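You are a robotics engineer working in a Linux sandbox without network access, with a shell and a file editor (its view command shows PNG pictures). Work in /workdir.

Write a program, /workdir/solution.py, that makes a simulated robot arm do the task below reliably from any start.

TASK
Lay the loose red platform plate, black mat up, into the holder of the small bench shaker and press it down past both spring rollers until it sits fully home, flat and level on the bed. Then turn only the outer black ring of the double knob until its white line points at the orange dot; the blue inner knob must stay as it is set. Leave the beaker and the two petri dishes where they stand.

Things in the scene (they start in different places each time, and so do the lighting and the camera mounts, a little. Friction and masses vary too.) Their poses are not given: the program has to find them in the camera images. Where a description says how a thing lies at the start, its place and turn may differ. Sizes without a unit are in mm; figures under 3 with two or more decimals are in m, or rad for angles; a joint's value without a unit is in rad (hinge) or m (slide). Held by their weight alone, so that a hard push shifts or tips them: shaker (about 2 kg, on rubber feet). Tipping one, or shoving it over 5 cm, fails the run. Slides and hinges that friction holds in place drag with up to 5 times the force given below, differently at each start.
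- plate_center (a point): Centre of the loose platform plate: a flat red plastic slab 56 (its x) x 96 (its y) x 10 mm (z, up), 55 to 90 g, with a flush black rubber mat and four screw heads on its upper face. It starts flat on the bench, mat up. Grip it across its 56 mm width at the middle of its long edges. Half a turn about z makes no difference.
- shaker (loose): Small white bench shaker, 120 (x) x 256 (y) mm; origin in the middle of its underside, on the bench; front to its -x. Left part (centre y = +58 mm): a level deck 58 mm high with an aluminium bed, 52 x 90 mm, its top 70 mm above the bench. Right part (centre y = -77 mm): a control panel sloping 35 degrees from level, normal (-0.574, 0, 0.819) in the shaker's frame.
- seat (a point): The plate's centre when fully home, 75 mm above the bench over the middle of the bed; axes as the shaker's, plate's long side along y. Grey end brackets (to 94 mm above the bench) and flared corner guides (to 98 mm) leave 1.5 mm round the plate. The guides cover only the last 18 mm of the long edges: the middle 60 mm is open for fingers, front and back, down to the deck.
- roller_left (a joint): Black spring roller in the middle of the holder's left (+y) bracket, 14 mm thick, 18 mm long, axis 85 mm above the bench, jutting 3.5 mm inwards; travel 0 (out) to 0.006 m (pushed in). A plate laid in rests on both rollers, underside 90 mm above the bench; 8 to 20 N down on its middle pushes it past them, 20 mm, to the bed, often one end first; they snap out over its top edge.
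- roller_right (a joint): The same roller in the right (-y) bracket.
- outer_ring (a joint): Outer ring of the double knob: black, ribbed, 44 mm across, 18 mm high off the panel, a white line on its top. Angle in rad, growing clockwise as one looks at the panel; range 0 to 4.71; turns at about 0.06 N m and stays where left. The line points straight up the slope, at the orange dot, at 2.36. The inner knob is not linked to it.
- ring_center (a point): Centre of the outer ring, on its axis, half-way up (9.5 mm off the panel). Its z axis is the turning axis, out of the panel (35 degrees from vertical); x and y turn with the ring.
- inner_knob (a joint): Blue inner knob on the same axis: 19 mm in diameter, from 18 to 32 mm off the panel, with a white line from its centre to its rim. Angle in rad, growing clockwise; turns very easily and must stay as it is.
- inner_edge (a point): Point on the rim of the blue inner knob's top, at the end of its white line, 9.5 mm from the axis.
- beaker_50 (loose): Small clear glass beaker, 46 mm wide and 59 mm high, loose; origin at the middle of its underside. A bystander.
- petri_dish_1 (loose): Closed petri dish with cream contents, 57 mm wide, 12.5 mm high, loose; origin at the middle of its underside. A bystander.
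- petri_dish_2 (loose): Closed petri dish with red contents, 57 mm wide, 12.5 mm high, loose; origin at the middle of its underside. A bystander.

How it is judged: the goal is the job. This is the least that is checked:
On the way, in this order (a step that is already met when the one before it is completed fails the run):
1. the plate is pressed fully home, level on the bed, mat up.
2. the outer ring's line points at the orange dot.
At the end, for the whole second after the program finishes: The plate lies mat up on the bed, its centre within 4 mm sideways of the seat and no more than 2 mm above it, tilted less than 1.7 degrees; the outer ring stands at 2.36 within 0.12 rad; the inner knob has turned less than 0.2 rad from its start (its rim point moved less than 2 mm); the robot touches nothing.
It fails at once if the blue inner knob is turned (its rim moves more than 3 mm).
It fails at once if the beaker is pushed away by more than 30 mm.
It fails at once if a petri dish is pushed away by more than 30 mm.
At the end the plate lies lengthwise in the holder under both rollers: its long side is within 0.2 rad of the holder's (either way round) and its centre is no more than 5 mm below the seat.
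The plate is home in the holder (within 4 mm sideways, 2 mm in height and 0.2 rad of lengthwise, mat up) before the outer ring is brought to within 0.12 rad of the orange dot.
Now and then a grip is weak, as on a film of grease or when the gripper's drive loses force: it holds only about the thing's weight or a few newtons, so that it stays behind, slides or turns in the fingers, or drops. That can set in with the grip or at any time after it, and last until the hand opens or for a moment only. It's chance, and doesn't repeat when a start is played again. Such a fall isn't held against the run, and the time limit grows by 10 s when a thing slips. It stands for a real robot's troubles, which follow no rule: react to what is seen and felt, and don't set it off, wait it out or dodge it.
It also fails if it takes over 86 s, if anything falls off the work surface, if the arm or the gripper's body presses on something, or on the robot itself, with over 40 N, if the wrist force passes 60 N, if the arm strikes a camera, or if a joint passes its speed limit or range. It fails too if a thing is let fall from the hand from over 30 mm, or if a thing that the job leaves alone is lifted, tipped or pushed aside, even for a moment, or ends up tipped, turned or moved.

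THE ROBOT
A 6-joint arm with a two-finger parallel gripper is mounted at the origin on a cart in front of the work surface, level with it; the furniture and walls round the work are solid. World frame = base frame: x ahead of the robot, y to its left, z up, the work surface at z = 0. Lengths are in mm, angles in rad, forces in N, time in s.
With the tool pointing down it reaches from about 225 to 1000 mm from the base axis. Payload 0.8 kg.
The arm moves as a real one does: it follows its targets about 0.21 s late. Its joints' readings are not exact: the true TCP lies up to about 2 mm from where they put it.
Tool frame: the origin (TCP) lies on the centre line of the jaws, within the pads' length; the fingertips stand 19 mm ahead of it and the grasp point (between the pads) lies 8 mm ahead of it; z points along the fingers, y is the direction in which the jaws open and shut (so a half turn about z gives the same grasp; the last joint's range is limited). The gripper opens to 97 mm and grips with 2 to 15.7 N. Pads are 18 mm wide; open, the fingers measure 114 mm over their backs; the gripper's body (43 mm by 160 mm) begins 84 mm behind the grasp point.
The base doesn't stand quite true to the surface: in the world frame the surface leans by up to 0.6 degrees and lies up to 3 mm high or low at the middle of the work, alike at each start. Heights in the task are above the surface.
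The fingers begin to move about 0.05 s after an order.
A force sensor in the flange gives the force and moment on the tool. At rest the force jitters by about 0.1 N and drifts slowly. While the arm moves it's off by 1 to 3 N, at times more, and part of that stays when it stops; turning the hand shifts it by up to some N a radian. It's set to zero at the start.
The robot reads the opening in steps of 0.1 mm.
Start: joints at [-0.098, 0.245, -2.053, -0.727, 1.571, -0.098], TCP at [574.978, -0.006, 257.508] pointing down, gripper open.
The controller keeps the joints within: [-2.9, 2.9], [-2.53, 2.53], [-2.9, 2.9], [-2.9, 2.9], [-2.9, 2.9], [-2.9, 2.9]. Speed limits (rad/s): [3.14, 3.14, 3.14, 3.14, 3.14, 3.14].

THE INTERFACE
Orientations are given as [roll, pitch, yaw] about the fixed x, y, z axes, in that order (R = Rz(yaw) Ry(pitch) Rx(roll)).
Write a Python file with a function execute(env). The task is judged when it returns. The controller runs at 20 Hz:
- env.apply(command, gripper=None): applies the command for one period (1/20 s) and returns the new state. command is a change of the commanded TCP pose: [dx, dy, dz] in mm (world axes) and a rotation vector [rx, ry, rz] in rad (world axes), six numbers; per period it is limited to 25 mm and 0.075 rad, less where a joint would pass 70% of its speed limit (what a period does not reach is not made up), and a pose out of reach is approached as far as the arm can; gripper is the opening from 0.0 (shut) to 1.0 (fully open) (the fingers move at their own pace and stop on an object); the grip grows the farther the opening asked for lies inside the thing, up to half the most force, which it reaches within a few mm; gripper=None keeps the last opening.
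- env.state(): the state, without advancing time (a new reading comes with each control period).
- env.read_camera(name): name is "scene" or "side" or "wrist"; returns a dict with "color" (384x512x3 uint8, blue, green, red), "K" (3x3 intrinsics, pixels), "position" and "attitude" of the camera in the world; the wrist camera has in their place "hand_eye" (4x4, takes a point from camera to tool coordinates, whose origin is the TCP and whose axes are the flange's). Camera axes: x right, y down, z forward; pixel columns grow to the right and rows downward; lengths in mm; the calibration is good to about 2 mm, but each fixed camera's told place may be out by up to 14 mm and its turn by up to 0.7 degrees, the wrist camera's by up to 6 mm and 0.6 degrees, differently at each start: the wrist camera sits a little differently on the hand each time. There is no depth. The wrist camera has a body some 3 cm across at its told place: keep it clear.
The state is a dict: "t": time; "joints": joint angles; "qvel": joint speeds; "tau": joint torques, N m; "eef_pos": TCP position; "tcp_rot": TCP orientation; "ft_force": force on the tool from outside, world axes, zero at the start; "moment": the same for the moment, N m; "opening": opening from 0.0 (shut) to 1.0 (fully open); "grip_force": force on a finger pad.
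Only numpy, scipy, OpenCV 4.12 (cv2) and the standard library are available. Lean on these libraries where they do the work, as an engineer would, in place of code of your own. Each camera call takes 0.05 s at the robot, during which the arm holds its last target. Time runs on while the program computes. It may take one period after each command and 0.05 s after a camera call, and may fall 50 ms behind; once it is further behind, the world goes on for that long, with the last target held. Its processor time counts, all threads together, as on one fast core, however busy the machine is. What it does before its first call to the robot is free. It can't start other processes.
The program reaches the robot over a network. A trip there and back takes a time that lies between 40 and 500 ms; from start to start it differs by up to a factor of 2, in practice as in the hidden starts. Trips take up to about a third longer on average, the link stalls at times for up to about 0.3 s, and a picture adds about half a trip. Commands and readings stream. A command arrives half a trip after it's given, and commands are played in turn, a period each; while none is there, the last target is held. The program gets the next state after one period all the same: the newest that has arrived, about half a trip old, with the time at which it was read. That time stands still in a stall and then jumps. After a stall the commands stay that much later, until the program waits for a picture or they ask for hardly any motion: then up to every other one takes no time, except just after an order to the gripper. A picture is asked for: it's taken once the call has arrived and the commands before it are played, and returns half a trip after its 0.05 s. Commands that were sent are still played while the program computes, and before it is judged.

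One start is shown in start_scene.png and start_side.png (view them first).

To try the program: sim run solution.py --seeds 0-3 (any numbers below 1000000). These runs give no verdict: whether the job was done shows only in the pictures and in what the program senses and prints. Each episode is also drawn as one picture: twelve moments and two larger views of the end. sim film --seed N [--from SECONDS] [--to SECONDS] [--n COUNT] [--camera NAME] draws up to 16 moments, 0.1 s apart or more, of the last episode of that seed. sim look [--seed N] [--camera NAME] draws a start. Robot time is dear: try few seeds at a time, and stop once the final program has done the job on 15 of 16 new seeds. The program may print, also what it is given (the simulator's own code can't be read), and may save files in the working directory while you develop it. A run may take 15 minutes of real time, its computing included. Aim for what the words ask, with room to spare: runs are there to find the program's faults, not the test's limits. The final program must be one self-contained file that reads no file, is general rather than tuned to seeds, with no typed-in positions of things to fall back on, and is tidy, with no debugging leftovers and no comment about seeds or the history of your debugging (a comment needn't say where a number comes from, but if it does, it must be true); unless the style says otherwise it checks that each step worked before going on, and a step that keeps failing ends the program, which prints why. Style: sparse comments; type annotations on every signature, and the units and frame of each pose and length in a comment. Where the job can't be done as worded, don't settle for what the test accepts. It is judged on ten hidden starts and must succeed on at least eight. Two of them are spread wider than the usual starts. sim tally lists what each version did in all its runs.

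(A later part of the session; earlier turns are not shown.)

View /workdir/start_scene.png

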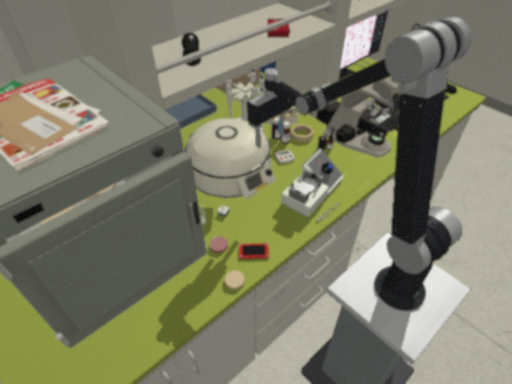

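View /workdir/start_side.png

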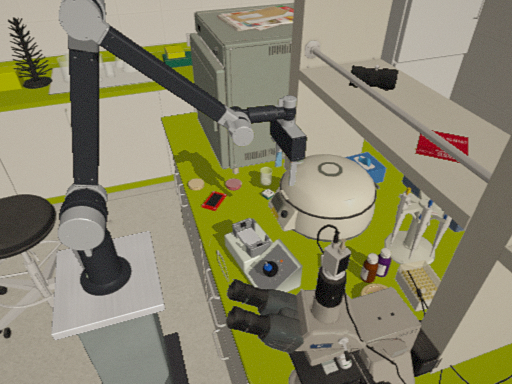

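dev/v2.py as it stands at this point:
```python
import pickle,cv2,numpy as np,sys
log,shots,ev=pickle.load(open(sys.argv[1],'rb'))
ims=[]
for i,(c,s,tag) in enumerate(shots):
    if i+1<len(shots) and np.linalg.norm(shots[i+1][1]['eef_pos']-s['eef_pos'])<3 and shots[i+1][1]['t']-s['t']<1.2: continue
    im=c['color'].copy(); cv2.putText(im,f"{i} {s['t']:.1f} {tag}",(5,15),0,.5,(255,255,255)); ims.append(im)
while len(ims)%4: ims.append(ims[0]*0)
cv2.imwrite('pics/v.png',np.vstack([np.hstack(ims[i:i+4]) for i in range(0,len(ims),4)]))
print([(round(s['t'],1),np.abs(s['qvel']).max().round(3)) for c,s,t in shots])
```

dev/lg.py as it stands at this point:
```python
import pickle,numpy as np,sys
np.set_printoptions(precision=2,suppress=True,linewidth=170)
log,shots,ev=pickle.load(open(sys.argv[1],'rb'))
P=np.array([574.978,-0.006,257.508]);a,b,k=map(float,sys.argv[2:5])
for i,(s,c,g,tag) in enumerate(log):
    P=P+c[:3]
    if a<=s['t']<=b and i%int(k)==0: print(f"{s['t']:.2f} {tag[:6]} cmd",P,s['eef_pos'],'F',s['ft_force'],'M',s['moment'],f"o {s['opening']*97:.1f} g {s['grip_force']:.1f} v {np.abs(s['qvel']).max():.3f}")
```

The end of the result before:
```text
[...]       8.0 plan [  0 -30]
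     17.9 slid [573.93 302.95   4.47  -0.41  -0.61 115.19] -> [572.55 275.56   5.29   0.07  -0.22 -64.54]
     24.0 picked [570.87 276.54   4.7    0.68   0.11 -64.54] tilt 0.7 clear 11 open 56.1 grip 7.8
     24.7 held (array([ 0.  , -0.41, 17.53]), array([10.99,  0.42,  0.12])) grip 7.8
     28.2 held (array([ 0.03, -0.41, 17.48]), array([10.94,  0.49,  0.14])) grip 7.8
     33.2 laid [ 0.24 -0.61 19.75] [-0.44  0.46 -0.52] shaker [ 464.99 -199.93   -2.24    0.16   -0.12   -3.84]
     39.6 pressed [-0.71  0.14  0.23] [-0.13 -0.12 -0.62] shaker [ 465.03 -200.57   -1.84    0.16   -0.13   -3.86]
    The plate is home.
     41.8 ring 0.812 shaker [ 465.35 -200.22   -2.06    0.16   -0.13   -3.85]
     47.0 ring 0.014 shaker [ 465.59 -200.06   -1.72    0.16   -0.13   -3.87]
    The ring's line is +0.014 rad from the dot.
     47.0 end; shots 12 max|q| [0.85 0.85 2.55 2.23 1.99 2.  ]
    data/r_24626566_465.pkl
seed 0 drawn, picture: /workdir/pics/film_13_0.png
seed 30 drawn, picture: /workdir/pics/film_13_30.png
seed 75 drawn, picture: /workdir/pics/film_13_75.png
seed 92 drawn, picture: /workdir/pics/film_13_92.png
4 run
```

```bash
cd /workdir; python3 dev/v2.py data/r_24628962_466.pkl; python3 dev/lg.py data/r_24628962_466.pkl 13 20.5 5; python3 dev/lg.py data/r_24628962_466.pkl 39.7 47 5;  python3 dev/lg.py data/r_24628962_466.pkl 27 30 4
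```

View /workdir/pics/v.png

```text
[(1.7, np.float64(0.003)), (3.4, np.float64(0.012)), (3.7, np.float64(0.002)), (6.0, np.float64(0.007)), (8.4, np.float64(0.01)), (10.0, np.float64(0.004)), (22.0, np.float64(0.003)), (27.3, np.float64(0.004)), (31.4, np.float64(0.001)), (34.9, np.float64(0.008)), (39.7, np.float64(0.005)), (47.8, np.float64(0.004)), (49.9, np.float64(0.01)), (56.2, np.float64(0.002))]
13.06 slide_ cmd [612.93 318.83  78.72] [613.93 319.19  79.65] F [ 6.57 -9.03  0.06] M [-0.31 -0.24 -0.07] o 24.0 g 0.0 v 0.003
13.29 slide_ cmd [612.93 318.83  78.72] [613.89 319.21  79.47] F [ 6.32 -8.99  0.17] M [-0.29 -0.22 -0.08] o 24.0 g 0.0 v 0.001
13.56 slide_ cmd [612.93 318.83  78.72] [613.66 319.11  79.27] F [ 6.15 -9.14  0.03] M [-0.3  -0.22 -0.05] o 24.0 g 0.0 v 0.016
13.79 slide_ cmd [612.93 318.83  71.53] [613.   318.84  78.78] F [ 6.29 -9.47 -0.22] M [-0.33 -0.22 -0.07] o 24.0 g 0.0 v 0.001
14.05 slide_ cmd [612.93 318.83  57.16] [613.25 318.95  76.92] F [ 5.85 -8.4   0.16] M [-0.31 -0.2  -0.07] o 24.0 g 0.0 v 0.060
14.29 slide_ cmd [612.93 318.83  42.78] [612.77 318.74  64.95] F [ 6.18 -8.57  0.1 ] M [-0.3  -0.2  -0.09] o 24.0 g 0.0 v 0.103
14.54 slide_ cmd [612.93 318.83  32.72] [612.83 318.76  50.91] F [ 5.69 -9.21 -0.2 ] M [-0.31 -0.19 -0.08] o 24.0 g 0.0 v 0.106
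14.81 slide_ cmd [612.93 318.83  32.72] [612.39 318.58  36.4 ] F [ 6.44 -8.6   0.72] M [-0.29 -0.21 -0.06] o 24.0 g 0.0 v 0.070
15.06 slide_ cmd [612.93 318.83  32.7 ] [612.36 318.57  32.79] F [ 5.98 -8.65  0.03] M [-0.3  -0.21 -0.06] o 24.0 g 0.0 v 0.008
15.31 slide_ cmd [612.93 318.83  32.05] [612.4  318.58  32.54] F [ 5.83 -9.12  0.17] M [-0.33 -0.21 -0.07] o 24.0 g 0.0 v 0.001
15.56 slide_ cmd [612.93 318.83  31.31] [612.35 318.57  32.05] F [ 5.73 -9.67  0.1 ] M [-0.31 -0.2  -0.08] o 24.0 g 0.0 v 0.006
15.81 slide_ cmd [612.93 318.83  30.57] [612.29 318.54  31.27] F [ 6.27 -9.18 -0.1 ] M [-0.3  -0.23 -0.05] o 24.0 g 0.0 v 0.008
16.06 slide_ cmd [612.93 318.83  29.83] [612.25 318.52  30.5 ] F [ 6.38 -8.75 -0.14] M [-0.31 -0.21 -0.05] o 24.0 g 0.0 v 0.006
16.30 slide_ cmd [612.93 318.83  29.09] [612.21 318.5   29.76] F [ 6.12 -8.95 -0.08] M [-0.3  -0.2  -0.07] o 24.0 g 0.0 v 0.005
16.55 slide_ cmd [612.93 318.83  28.35] [612.13 318.55  28.99] F [ 5.95 -8.49  0.01] M [-0.29 -0.23 -0.06] o 24.0 g 0.0 v 0.006
16.81 slide_ cmd [612.93 318.83  27.61] [612.91 318.88  28.71] F [ 5.69 -8.43 -0.43] M [-0.31 -0.22 -0.07] o 24.0 g 0.0 v 0.007
17.06 slide_ cmd [612.93 318.83  26.87] [613.09 318.96  28.45] F [ 5.02 -9.42  3.8 ] M [-0.4   0.07 -0.06] o 24.0 g 1.8 v 0.006
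17.31 slide_ cmd [610.15 313.27  26.79] [613.81 319.27  28.44] F [  3.76 -10.03   6.31] M [-0.47  0.3  -0.05] o 24.0 g 3.3 v 0.013
17.56 slide_ cmd [607.37 307.72  26.66] [613.88 319.28  28.55] F [ 5.94 -9.15 -0.94] M [-0.26 -0.29 -0.08] o 24.0 g 0.7 v 0.076
17.81 slide_ cmd [604.59 302.16  26.64] [612.82 317.82  28.53] F [ 7.61 -4.46 13.86] M [ 0.48 -0.32 -0.11] o 23.9 g 7.1 v 0.040
18.05 slide_ cmd [601.81 296.61  26.79] [610.39 312.66  28.52] F [ 8.56 -4.81 14.79] M [ 0.44 -0.39 -0.1 ] o 23.9 g 7.2 v 0.056
18.30 slide_ cmd [599.04 291.05  26.94] [607.6  307.01  28.49] F [ 9.15 -5.45 14.23] M [ 0.41 -0.39 -0.11] o 23.9 g 7.1 v 0.055
18.56 slide_ cmd [596.26 285.5   27.1 ] [604.68 301.14  28.48] F [ 7.51 -5.04 14.68] M [ 0.41 -0.37 -0.09] o 23.9 g 7.0 v 0.055
18.81 slide_ cmd [593.48 279.94  27.24] [601.83 295.45  28.44] F [ 8.56 -4.3  13.84] M [ 0.42 -0.38 -0.1 ] o 23.9 g 6.9 v 0.055
19.05 slide_ cmd [590.7  274.38  27.38] [599.08 289.96  28.42] F [ 8.74 -5.67 13.36] M [ 0.39 -0.38 -0.11] o 23.9 g 6.8 v 0.054
19.31 slide_ cmd [587.93 268.83  27.51] [596.14 284.1   28.4 ] F [ 7.41 -5.2  12.8 ] M [ 0.4  -0.34 -0.1 ] o 23.9 g 6.7 v 0.054
19.56 slide_ cmd [585.15 263.27  27.63] [593.29 278.42  28.37] F [ 8.93 -4.98 13.3 ] M [ 0.4  -0.38 -0.09] o 23.9 g 6.6 v 0.055
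19.81 slide_ cmd [582.93 258.83  27.73] [590.45 272.76  28.35] F [ 8.21 -5.46 12.68] M [ 0.36 -0.35 -0.1 ] o 23.9 g 6.5 v 0.052
20.06 slide_ cmd [582.93 258.83  27.73] [587.71 267.29  28.33] F [ 8.3  -5.07 12.57] M [ 0.38 -0.35 -0.09] o 23.9 g 6.4 v 0.039
20.31 slide_ cmd [582.93 258.83  33.73] [586.83 265.54  28.32] F [ 7.96 -4.99 12.51] M [ 0.36 -0.35 -0.11] o 23.9 g 6.4 v 0.005
39.76 press cmd [ 474.93 -117.77  152.42] [ 475.03 -117.84  152.42] F [ 0.96 -0.06  0.47] M [ 0.02 -0.04 -0.01] o 97.0 g 0.0 v 0.004
40.01 press cmd [ 476.12 -116.61  148.02] [ 475.06 -117.74  152.43] F [1.05 0.15 0.26] M [ 0.01 -0.03  0.  ] o 88.9 g 0.0 v 0.003
40.26 press cmd [ 476.35 -116.39  147.17] [ 476.43 -117.51  153.42] F [ 1.   -0.22  0.37] M [-0.03 -0.02 -0.01] o 52.7 g 0.0 v 0.057
40.50 press cmd [ 476.4  -116.35  134.85] [ 477.24 -116.85  149.76] F [ 1.11 -0.07  0.26] M [ 0.01 -0.03 -0.  ] o 46.1 g 0.0 v 0.035
40.76 press cmd [ 476.45 -116.31  122.53] [ 479.22 -117.43  144.12] F [1.49 0.21 0.5 ] M [ 0.01 -0.05 -0.02] o 45.9 g 0.0 v 0.170
41.01 press cmd [ 476.46 -116.31  119.97] [ 477.12 -116.61  127.56] F [ 1.12 -0.03 -0.12] M [-0.01 -0.04 -0.04] o 45.9 g 0.0 v 0.131
41.26 press cmd [ 476.48 -116.29  116.32] [ 476.73 -116.41  122.04] F [ 1.69 -0.12  0.32] M [ 0.   -0.03  0.  ] o 45.9 g 0.0 v 0.050
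41.51 press cmd [ 476.49 -116.28  112.67] [ 476.59 -116.33  118.37] F [ 0.83  0.37 -0.25] M [ 0.01 -0.02 -0.01] o 45.9 g 0.0 v 0.050
41.76 press cmd [ 476.51 -116.27  109.02] [ 477.38 -116.48  115.66] F [-1.33  2.69  9.04] M [ 0.17  0.5  -0.06] o 45.9 g 4.5 v 0.054
42.00 press cmd [ 476.52 -116.26  105.37] [ 478.5  -116.78  113.05] F [1.37 0.88 7.01] M [ 0.19  0.02 -0.02] o 45.9 g 3.3 v 0.044
42.26 press cmd [ 476.54 -116.25  101.72] [ 477.46 -116.38  107.94] F [2.94 0.52 3.11] M [ 0.1  -0.34 -0.03] o 45.9 g 1.4 v 0.044
42.51 press cmd [ 476.55 -116.24   99.17] [ 476.57 -116.08  103.62] F [2.03 0.01 3.3 ] M [ 0.08 -0.19 -0.03] o 45.9 g 1.5 v 0.043
42.76 press cmd [ 476.55 -116.24   99.17] [ 475.54 -115.75   99.4 ] F [ 1.33 -0.13  0.02] M [-0.02 -0.04 -0.02] o 45.9 g 0.0 v 0.032
43.01 press cmd [ 476.55 -116.24   99.17] [ 475.77 -115.83   98.75] F [1.01 0.2  0.39] M [ 0.02 -0.03 -0.  ] o 45.9 g 0.0 v 0.009
43.26 press cmd [ 476.55 -116.24   99.17] [ 475.89 -115.88   98.85] F [1.18 0.1  0.49] M [ 0.   -0.03  0.  ] o 45.9 g 0.0 v 0.001
43.49 press cmd [ 476.55 -116.24   99.17] [ 475.91 -115.89   98.87] F [1.31 0.18 0.31] M [-0.   -0.03 -0.01] o 45.9 g 0.0 v 0.003
43.76 press cmd [ 476.55 -116.24   99.17] [ 475.92 -115.89   98.87] F [1.12 0.25 0.42] M [ 0.   -0.05 -0.02] o 45.9 g 0.0 v 0.001
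44.01 press cmd [ 476.55 -116.24   99.17] [ 475.92 -115.89   98.87] F [1.26 0.08 0.38] M [ 0.01 -0.04 -0.01] o 45.9 g 0.0 v 0.001
44.25 press cmd [ 476.55 -116.24   99.17] [ 475.92 -115.89   98.87] F [1.33 0.13 0.43] M [-0.   -0.03 -0.  ] o 45.9 g 0.0 v 0.001
44.51 press cmd [ 476.55 -116.24   98.8 ] [ 475.92 -115.89   98.87] F [1.23 0.13 0.16] M [ 0.01 -0.04 -0.02] o 45.9 g 0.0 v 0.000
44.76 press cmd [ 476.55 -116.24   98.06] [ 475.99 -115.92   98.94] F [ 1.03 -0.03  0.12] M [-0.   -0.03  0.01] o 45.9 g 0.0 v 0.015
45.00 press cmd [ 476.56 -116.24   97.32] [ 476.01 -115.93   98.1 ] F [ 1.67 -0.06  0.1 ] M [-0.02 -0.05 -0.01] o 45.9 g 0.0 v 0.010
45.25 press cmd [ 476.56 -116.23   96.58] [ 476.79 -116.21   97.79] F [ 1.31 -0.28 -0.24] M [-0.   -0.04 -0.01] o 45.9 g 0.0 v 0.008
45.51 press cmd [ 476.56 -116.23   95.84] [ 476.92 -116.27   97.12] F [ 0.89 -0.51 -0.18] M [-0.02 -0.05 -0.01] o 45.9 g 0.0 v 0.009
45.76 press cmd [ 476.56 -116.23   95.19] [ 477.26 -116.36   96.81] F [-0.6   0.77  4.44] M [ 0.16  0.26 -0.02] o 45.9 g 2.2 v 0.011
46.01 press cmd [ 476.56 -116.23   95.17] [ 477.73 -116.51   96.77] F [-1.6   1.65  9.12] M [ 0.34  0.49 -0.04] o 45.9 g 4.6 v 0.010
46.25 press cmd [ 476.52 -116.26  104.97] [ 477.9  -116.57   96.76] F [-1.91  1.73 10.37] M [ 0.38  0.57 -0.02] o 45.9 g 5.2 v 0.001
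46.50 press cmd [ 476.26 -116.32  109.56] [ 477.4  -116.42   96.84] F [1.83 0.08 0.86] M [-0.  -0.2  0. ] o 45.9 g 0.8 v 0.183
46.75 press cmd [ 457.92 -120.2   139.2 ] [ 475.48 -115.73  105.19] F [ 1.05  0.08 -0.12] M [-0.02 -0.05 -0.03] o 57.5 g 0.0 v 0.082
27.38 pick cmd [597.31 269.65  80.81] [597.73 269.74  81.92] F [ -3.57 -14.8   -0.03] M [-0.52  0.02  0.13] o 65.9 g 0.0 v 0.004
27.58 pick cmd [593.66 269.97  65.2 ] [597.55 269.69  81.57] F [ -3.56 -14.65   0.49] M [-0.52  0.04  0.11] o 65.9 g 0.0 v 0.008
27.78 pick cmd [589.32 270.34  46.63] [596.77 269.73  76.81] F [ -4.42 -14.37   1.22] M [-0.52  0.05  0.11] o 65.9 g 0.0 v 0.131
27.98 pick cmd [587.65 270.48  39.47] [592.69 270.03  61.27] F [ -4.16 -15.32   0.18] M [-0.49  0.05  0.12] o 65.9 g 0.0 v 0.184
28.18 pick cmd [586.66 270.6   34.52] [588.83 270.29  45.64] F [ -4.27 -15.16  -0.58] M [-0.52  0.04  0.13] o 65.9 g 0.0 v 0.122
28.38 pick cmd [585.47 270.74  28.64] [587.69 270.52  39.35] F [ -3.35 -14.99   0.64] M [-0.5   0.02  0.13] o 65.9 g 0.0 v 0.063
28.42 pick cmd [584.33 270.87  22.97] [587.6  270.57  38.63] F [ -4.45 -14.82   1.02] M [-0.5   0.05  0.12] o 65.9 g 0.0 v 0.064
28.78 pick cmd [584.14 270.89  22.03] [585.55 270.66  29.5 ] F [ -4.18 -14.49   0.66] M [-0.49  0.06  0.11] o 65.9 g 0.0 v 0.024
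28.97 pick cmd [584.14 270.89  22.03] [585.46 270.84  27.77] F [ -3.72 -14.55   1.04] M [-0.51  0.05  0.11] o 65.9 g 0.0 v 0.044
29.18 pick cmd [584.14 270.89  22.03] [584.29 270.81  23.26] F [ -3.96 -15.45   0.26] M [-0.53  0.04  0.12] o 65.9 g 0.0 v 0.025
29.38 pick cmd [584.14 270.89  22.03] [584.17 270.88  22.2 ] F [ -3.9  -15.26   0.06] M [-0.5   0.02  0.11] o 65.9 g 0.0 v 0.003
29.58 pick cmd [584.14 270.89  22.03] [584.18 270.97  22.15] F [ -4.4  -14.73   0.47] M [-0.48  0.1   0.11] o 56.1 g 7.8 v 0.004
29.77 pick cmd [584.14 270.89  22.26] [584.17 270.97  22.14] F [ -4.32 -14.83   0.35] M [-0.47  0.07  0.12] o 56.1 g 7.8 v 0.001
29.98 pick cmd [584.14 270.89  27.95] [584.18 270.97  22.15] F [ -3.9  -14.77   0.43] M [-0.48  0.09  0.12] o 56.1 g 7.8 v 0.001
```

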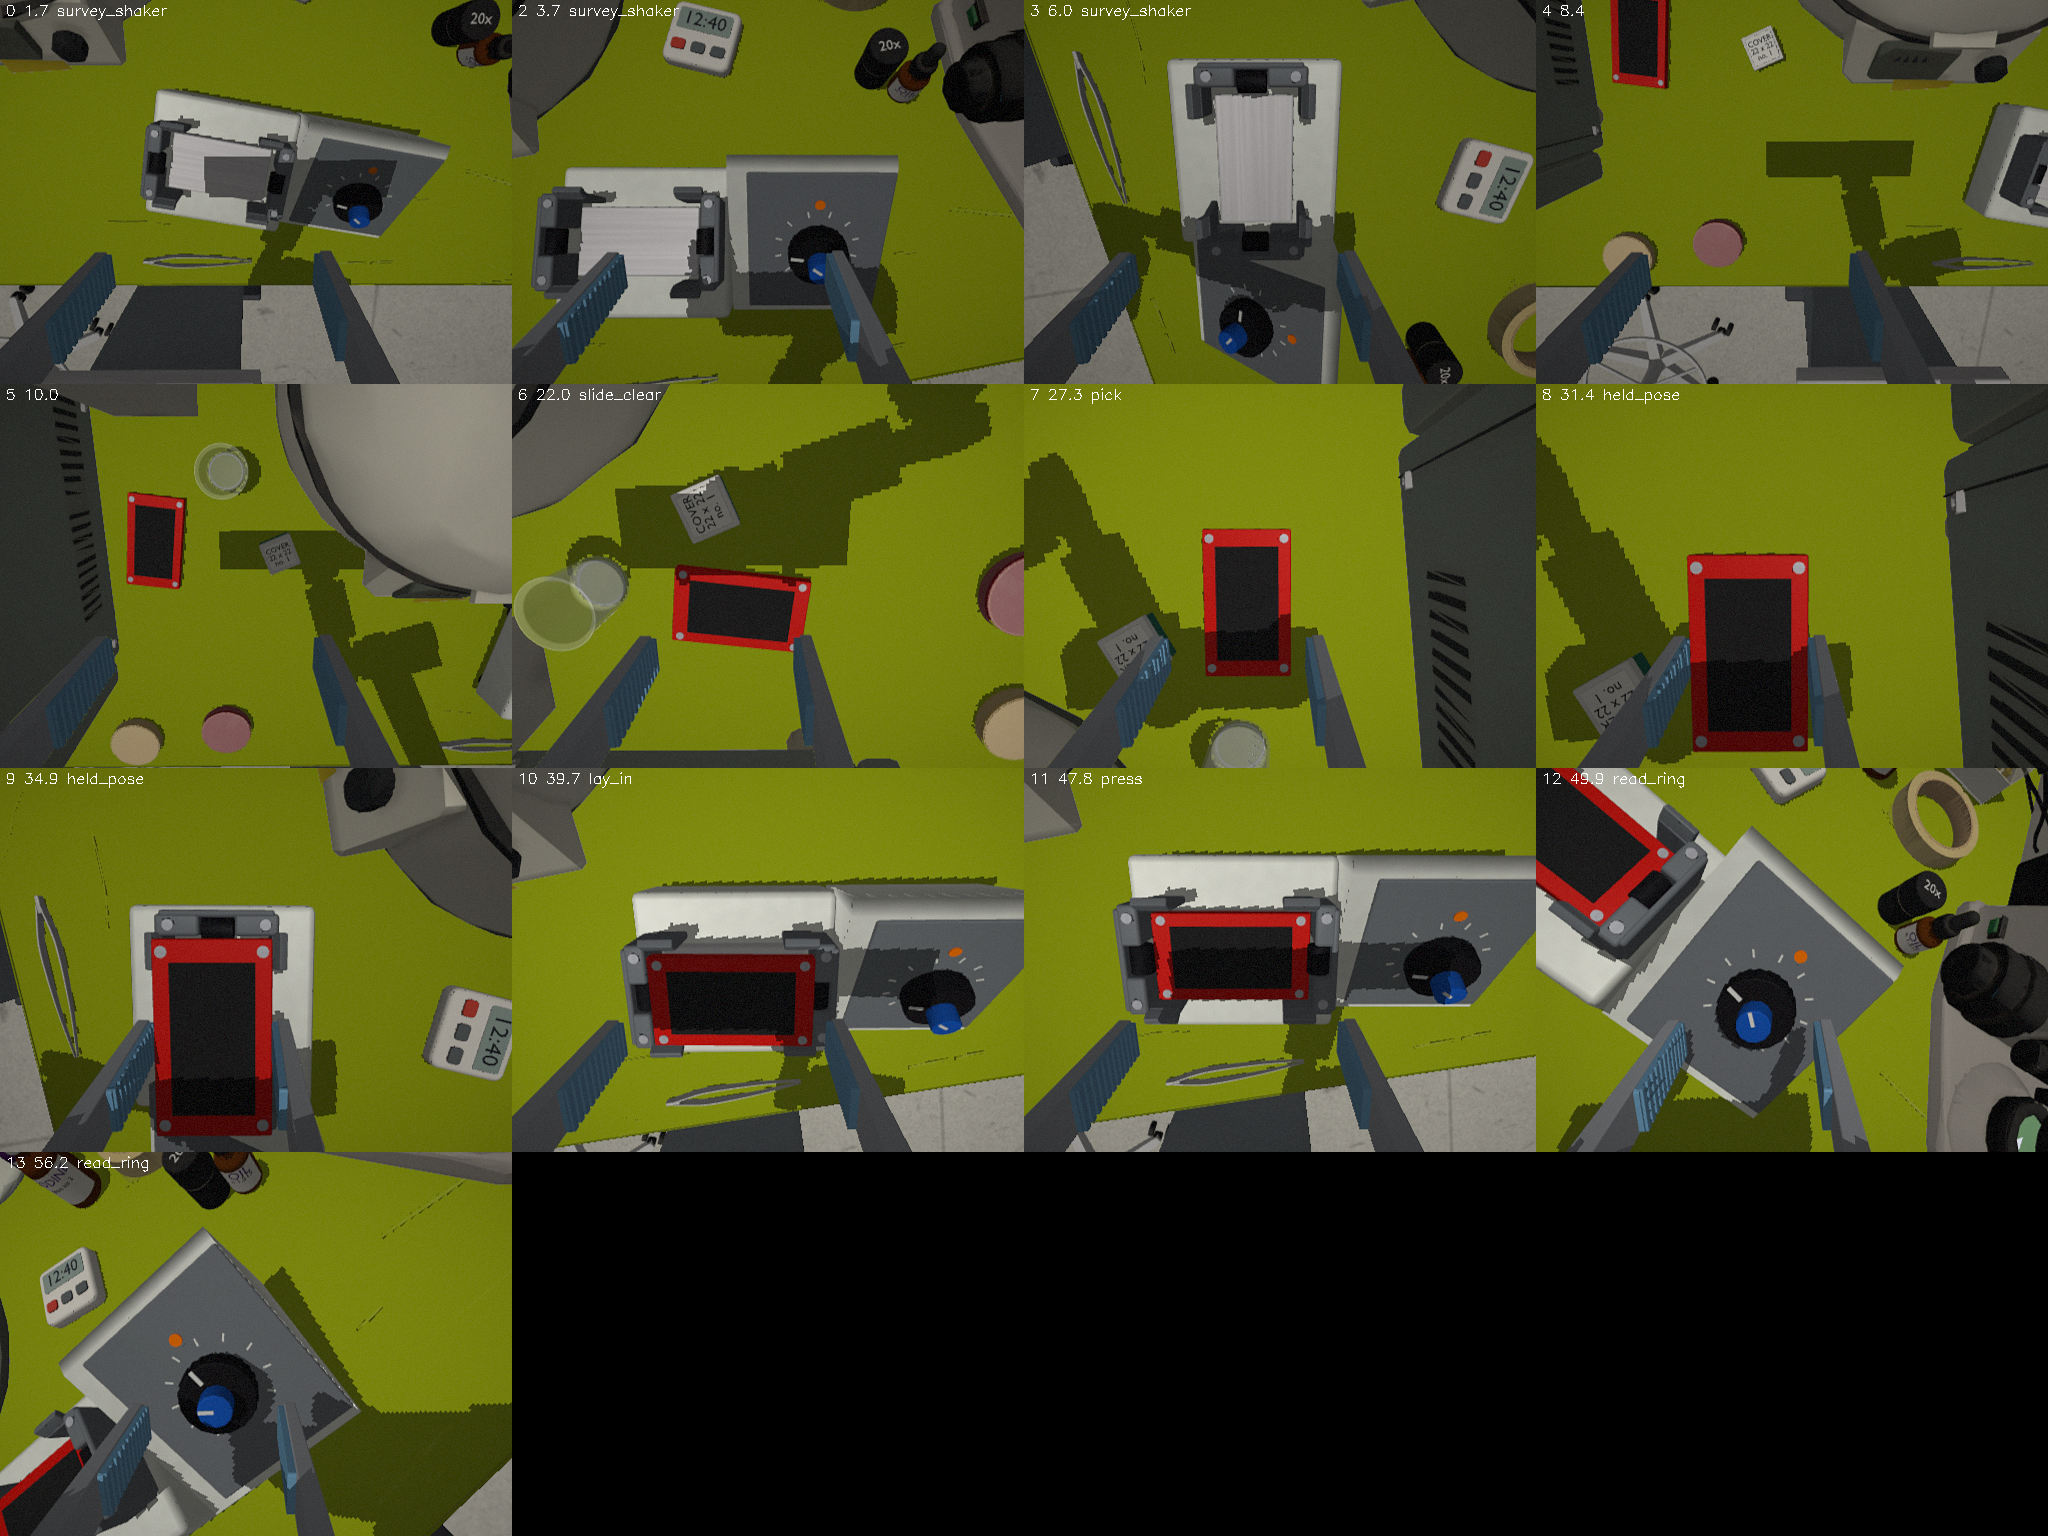

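```bash
cd /workdir; cat > dev/gap.py <<'E'
exec(open('dev/dist.py').read().split('bg=')[0])
res=[]
for s in range(140):
    raw=rect(cv2.imread(f'data/look_side_{s}.png'),cams['side'],10); im=cv2.GaussianBlur(raw,(0,0),1.5).astype(float)
    m=((im[...,2]-im[...,:2].max(-1))/(im[...,2]+20)>.36).astype(np.uint8); m[:,480:]=0
    m=cv2.morphologyEx(m,cv2.MORPH_CLOSE,np.ones((9,9)))
    rs=[cv2.minAreaRect(c) for c in cv2.findContours(m,0,2)[0]]
    if not rs: continue
    r=min(rs,key=lambda r:abs(max(r[1])-100)+abs(min(r[1])-60))
    a=np.radians(r[2]+(90 if r[1][0]>r[1][1] else 0)); ex=np.array([np.cos(a),np.sin(a)]); ey=np.array([-ex[1],ex[0]])
    d=((im[...,2]>im[...,1]+3)&(im[...,0]>.45*im[...,2])&(im[...,2]>110)&(im[...,0]<.88*im[...,2])).astype('u1'); d[:,400:]=0; d[:200]=0
    d=cv2.morphologyEx(d,cv2.MORPH_OPEN,cv2.getStructuringElement(2,(31,31)))
    n,l,st,ce=cv2.connectedComponentsWithStats(d); g=[]
    for c,t in zip(ce[1:],st[1:]):
        if t[4]>4500: continue
        p=c-r[0]; x,y=abs(p@ex),abs(p@ey); g.append((np.hypot(max(x-28,0),max(y-48,0))-28.5,np.hypot(max(x-41.5,0),max(y-9,0))-28.5))
    if g:
        g=np.min(g,0); c=np.array(r[0]).astype(int); P=cv2.copyMakeBorder(raw,120,120,120,120,0)[c[1]+10:c[1]+230,c[0]+10:c[0]+230].copy(); cv2.putText(P,f'{s} {g[1]:.0f}',(3,15),0,.5,(0,0,0),2); res.append((g[1],g[0],s,P))
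res.sort(key=lambda r:r[0]); print([(s,round(a),round(b)) for a,b,s,_ in res[:25]],len(res),sorted(round(r[1]) for r in res)[:20])
cv2.imwrite('pics/v.png',np.vstack([np.hstack([r[3] for r in res[i:i+6]]) for i in (0,6)]))
E
python3 dev/gap.py
```

View /workdir/pics/v.png

```text
[(135, 11, 21), (61, 13, 19), (14, 15, 24), (102, 15, 26), (3, 16, 29), (117, 18, 29), (19, 18, 21), (98, 19, 32), (109, 20, 33), (87, 21, 27), (7, 22, 29), (128, 25, 37), (11, 25, 31), (86, 28, 32), (74, 28, 31), (6, 28, 22), (24, 29, 41), (5, 29, 38), (139, 29, 22), (71, 30, 33), (48, 30, 44), (131, 31, 33), (121, 31, 43), (52, 31, 32), (55, 31, 44)] 140 [19, 20, 21, 21, 22, 22, 24, 25, 26, 26, 26, 26, 26, 27, 29, 29, 29, 29, 30, 31]
```

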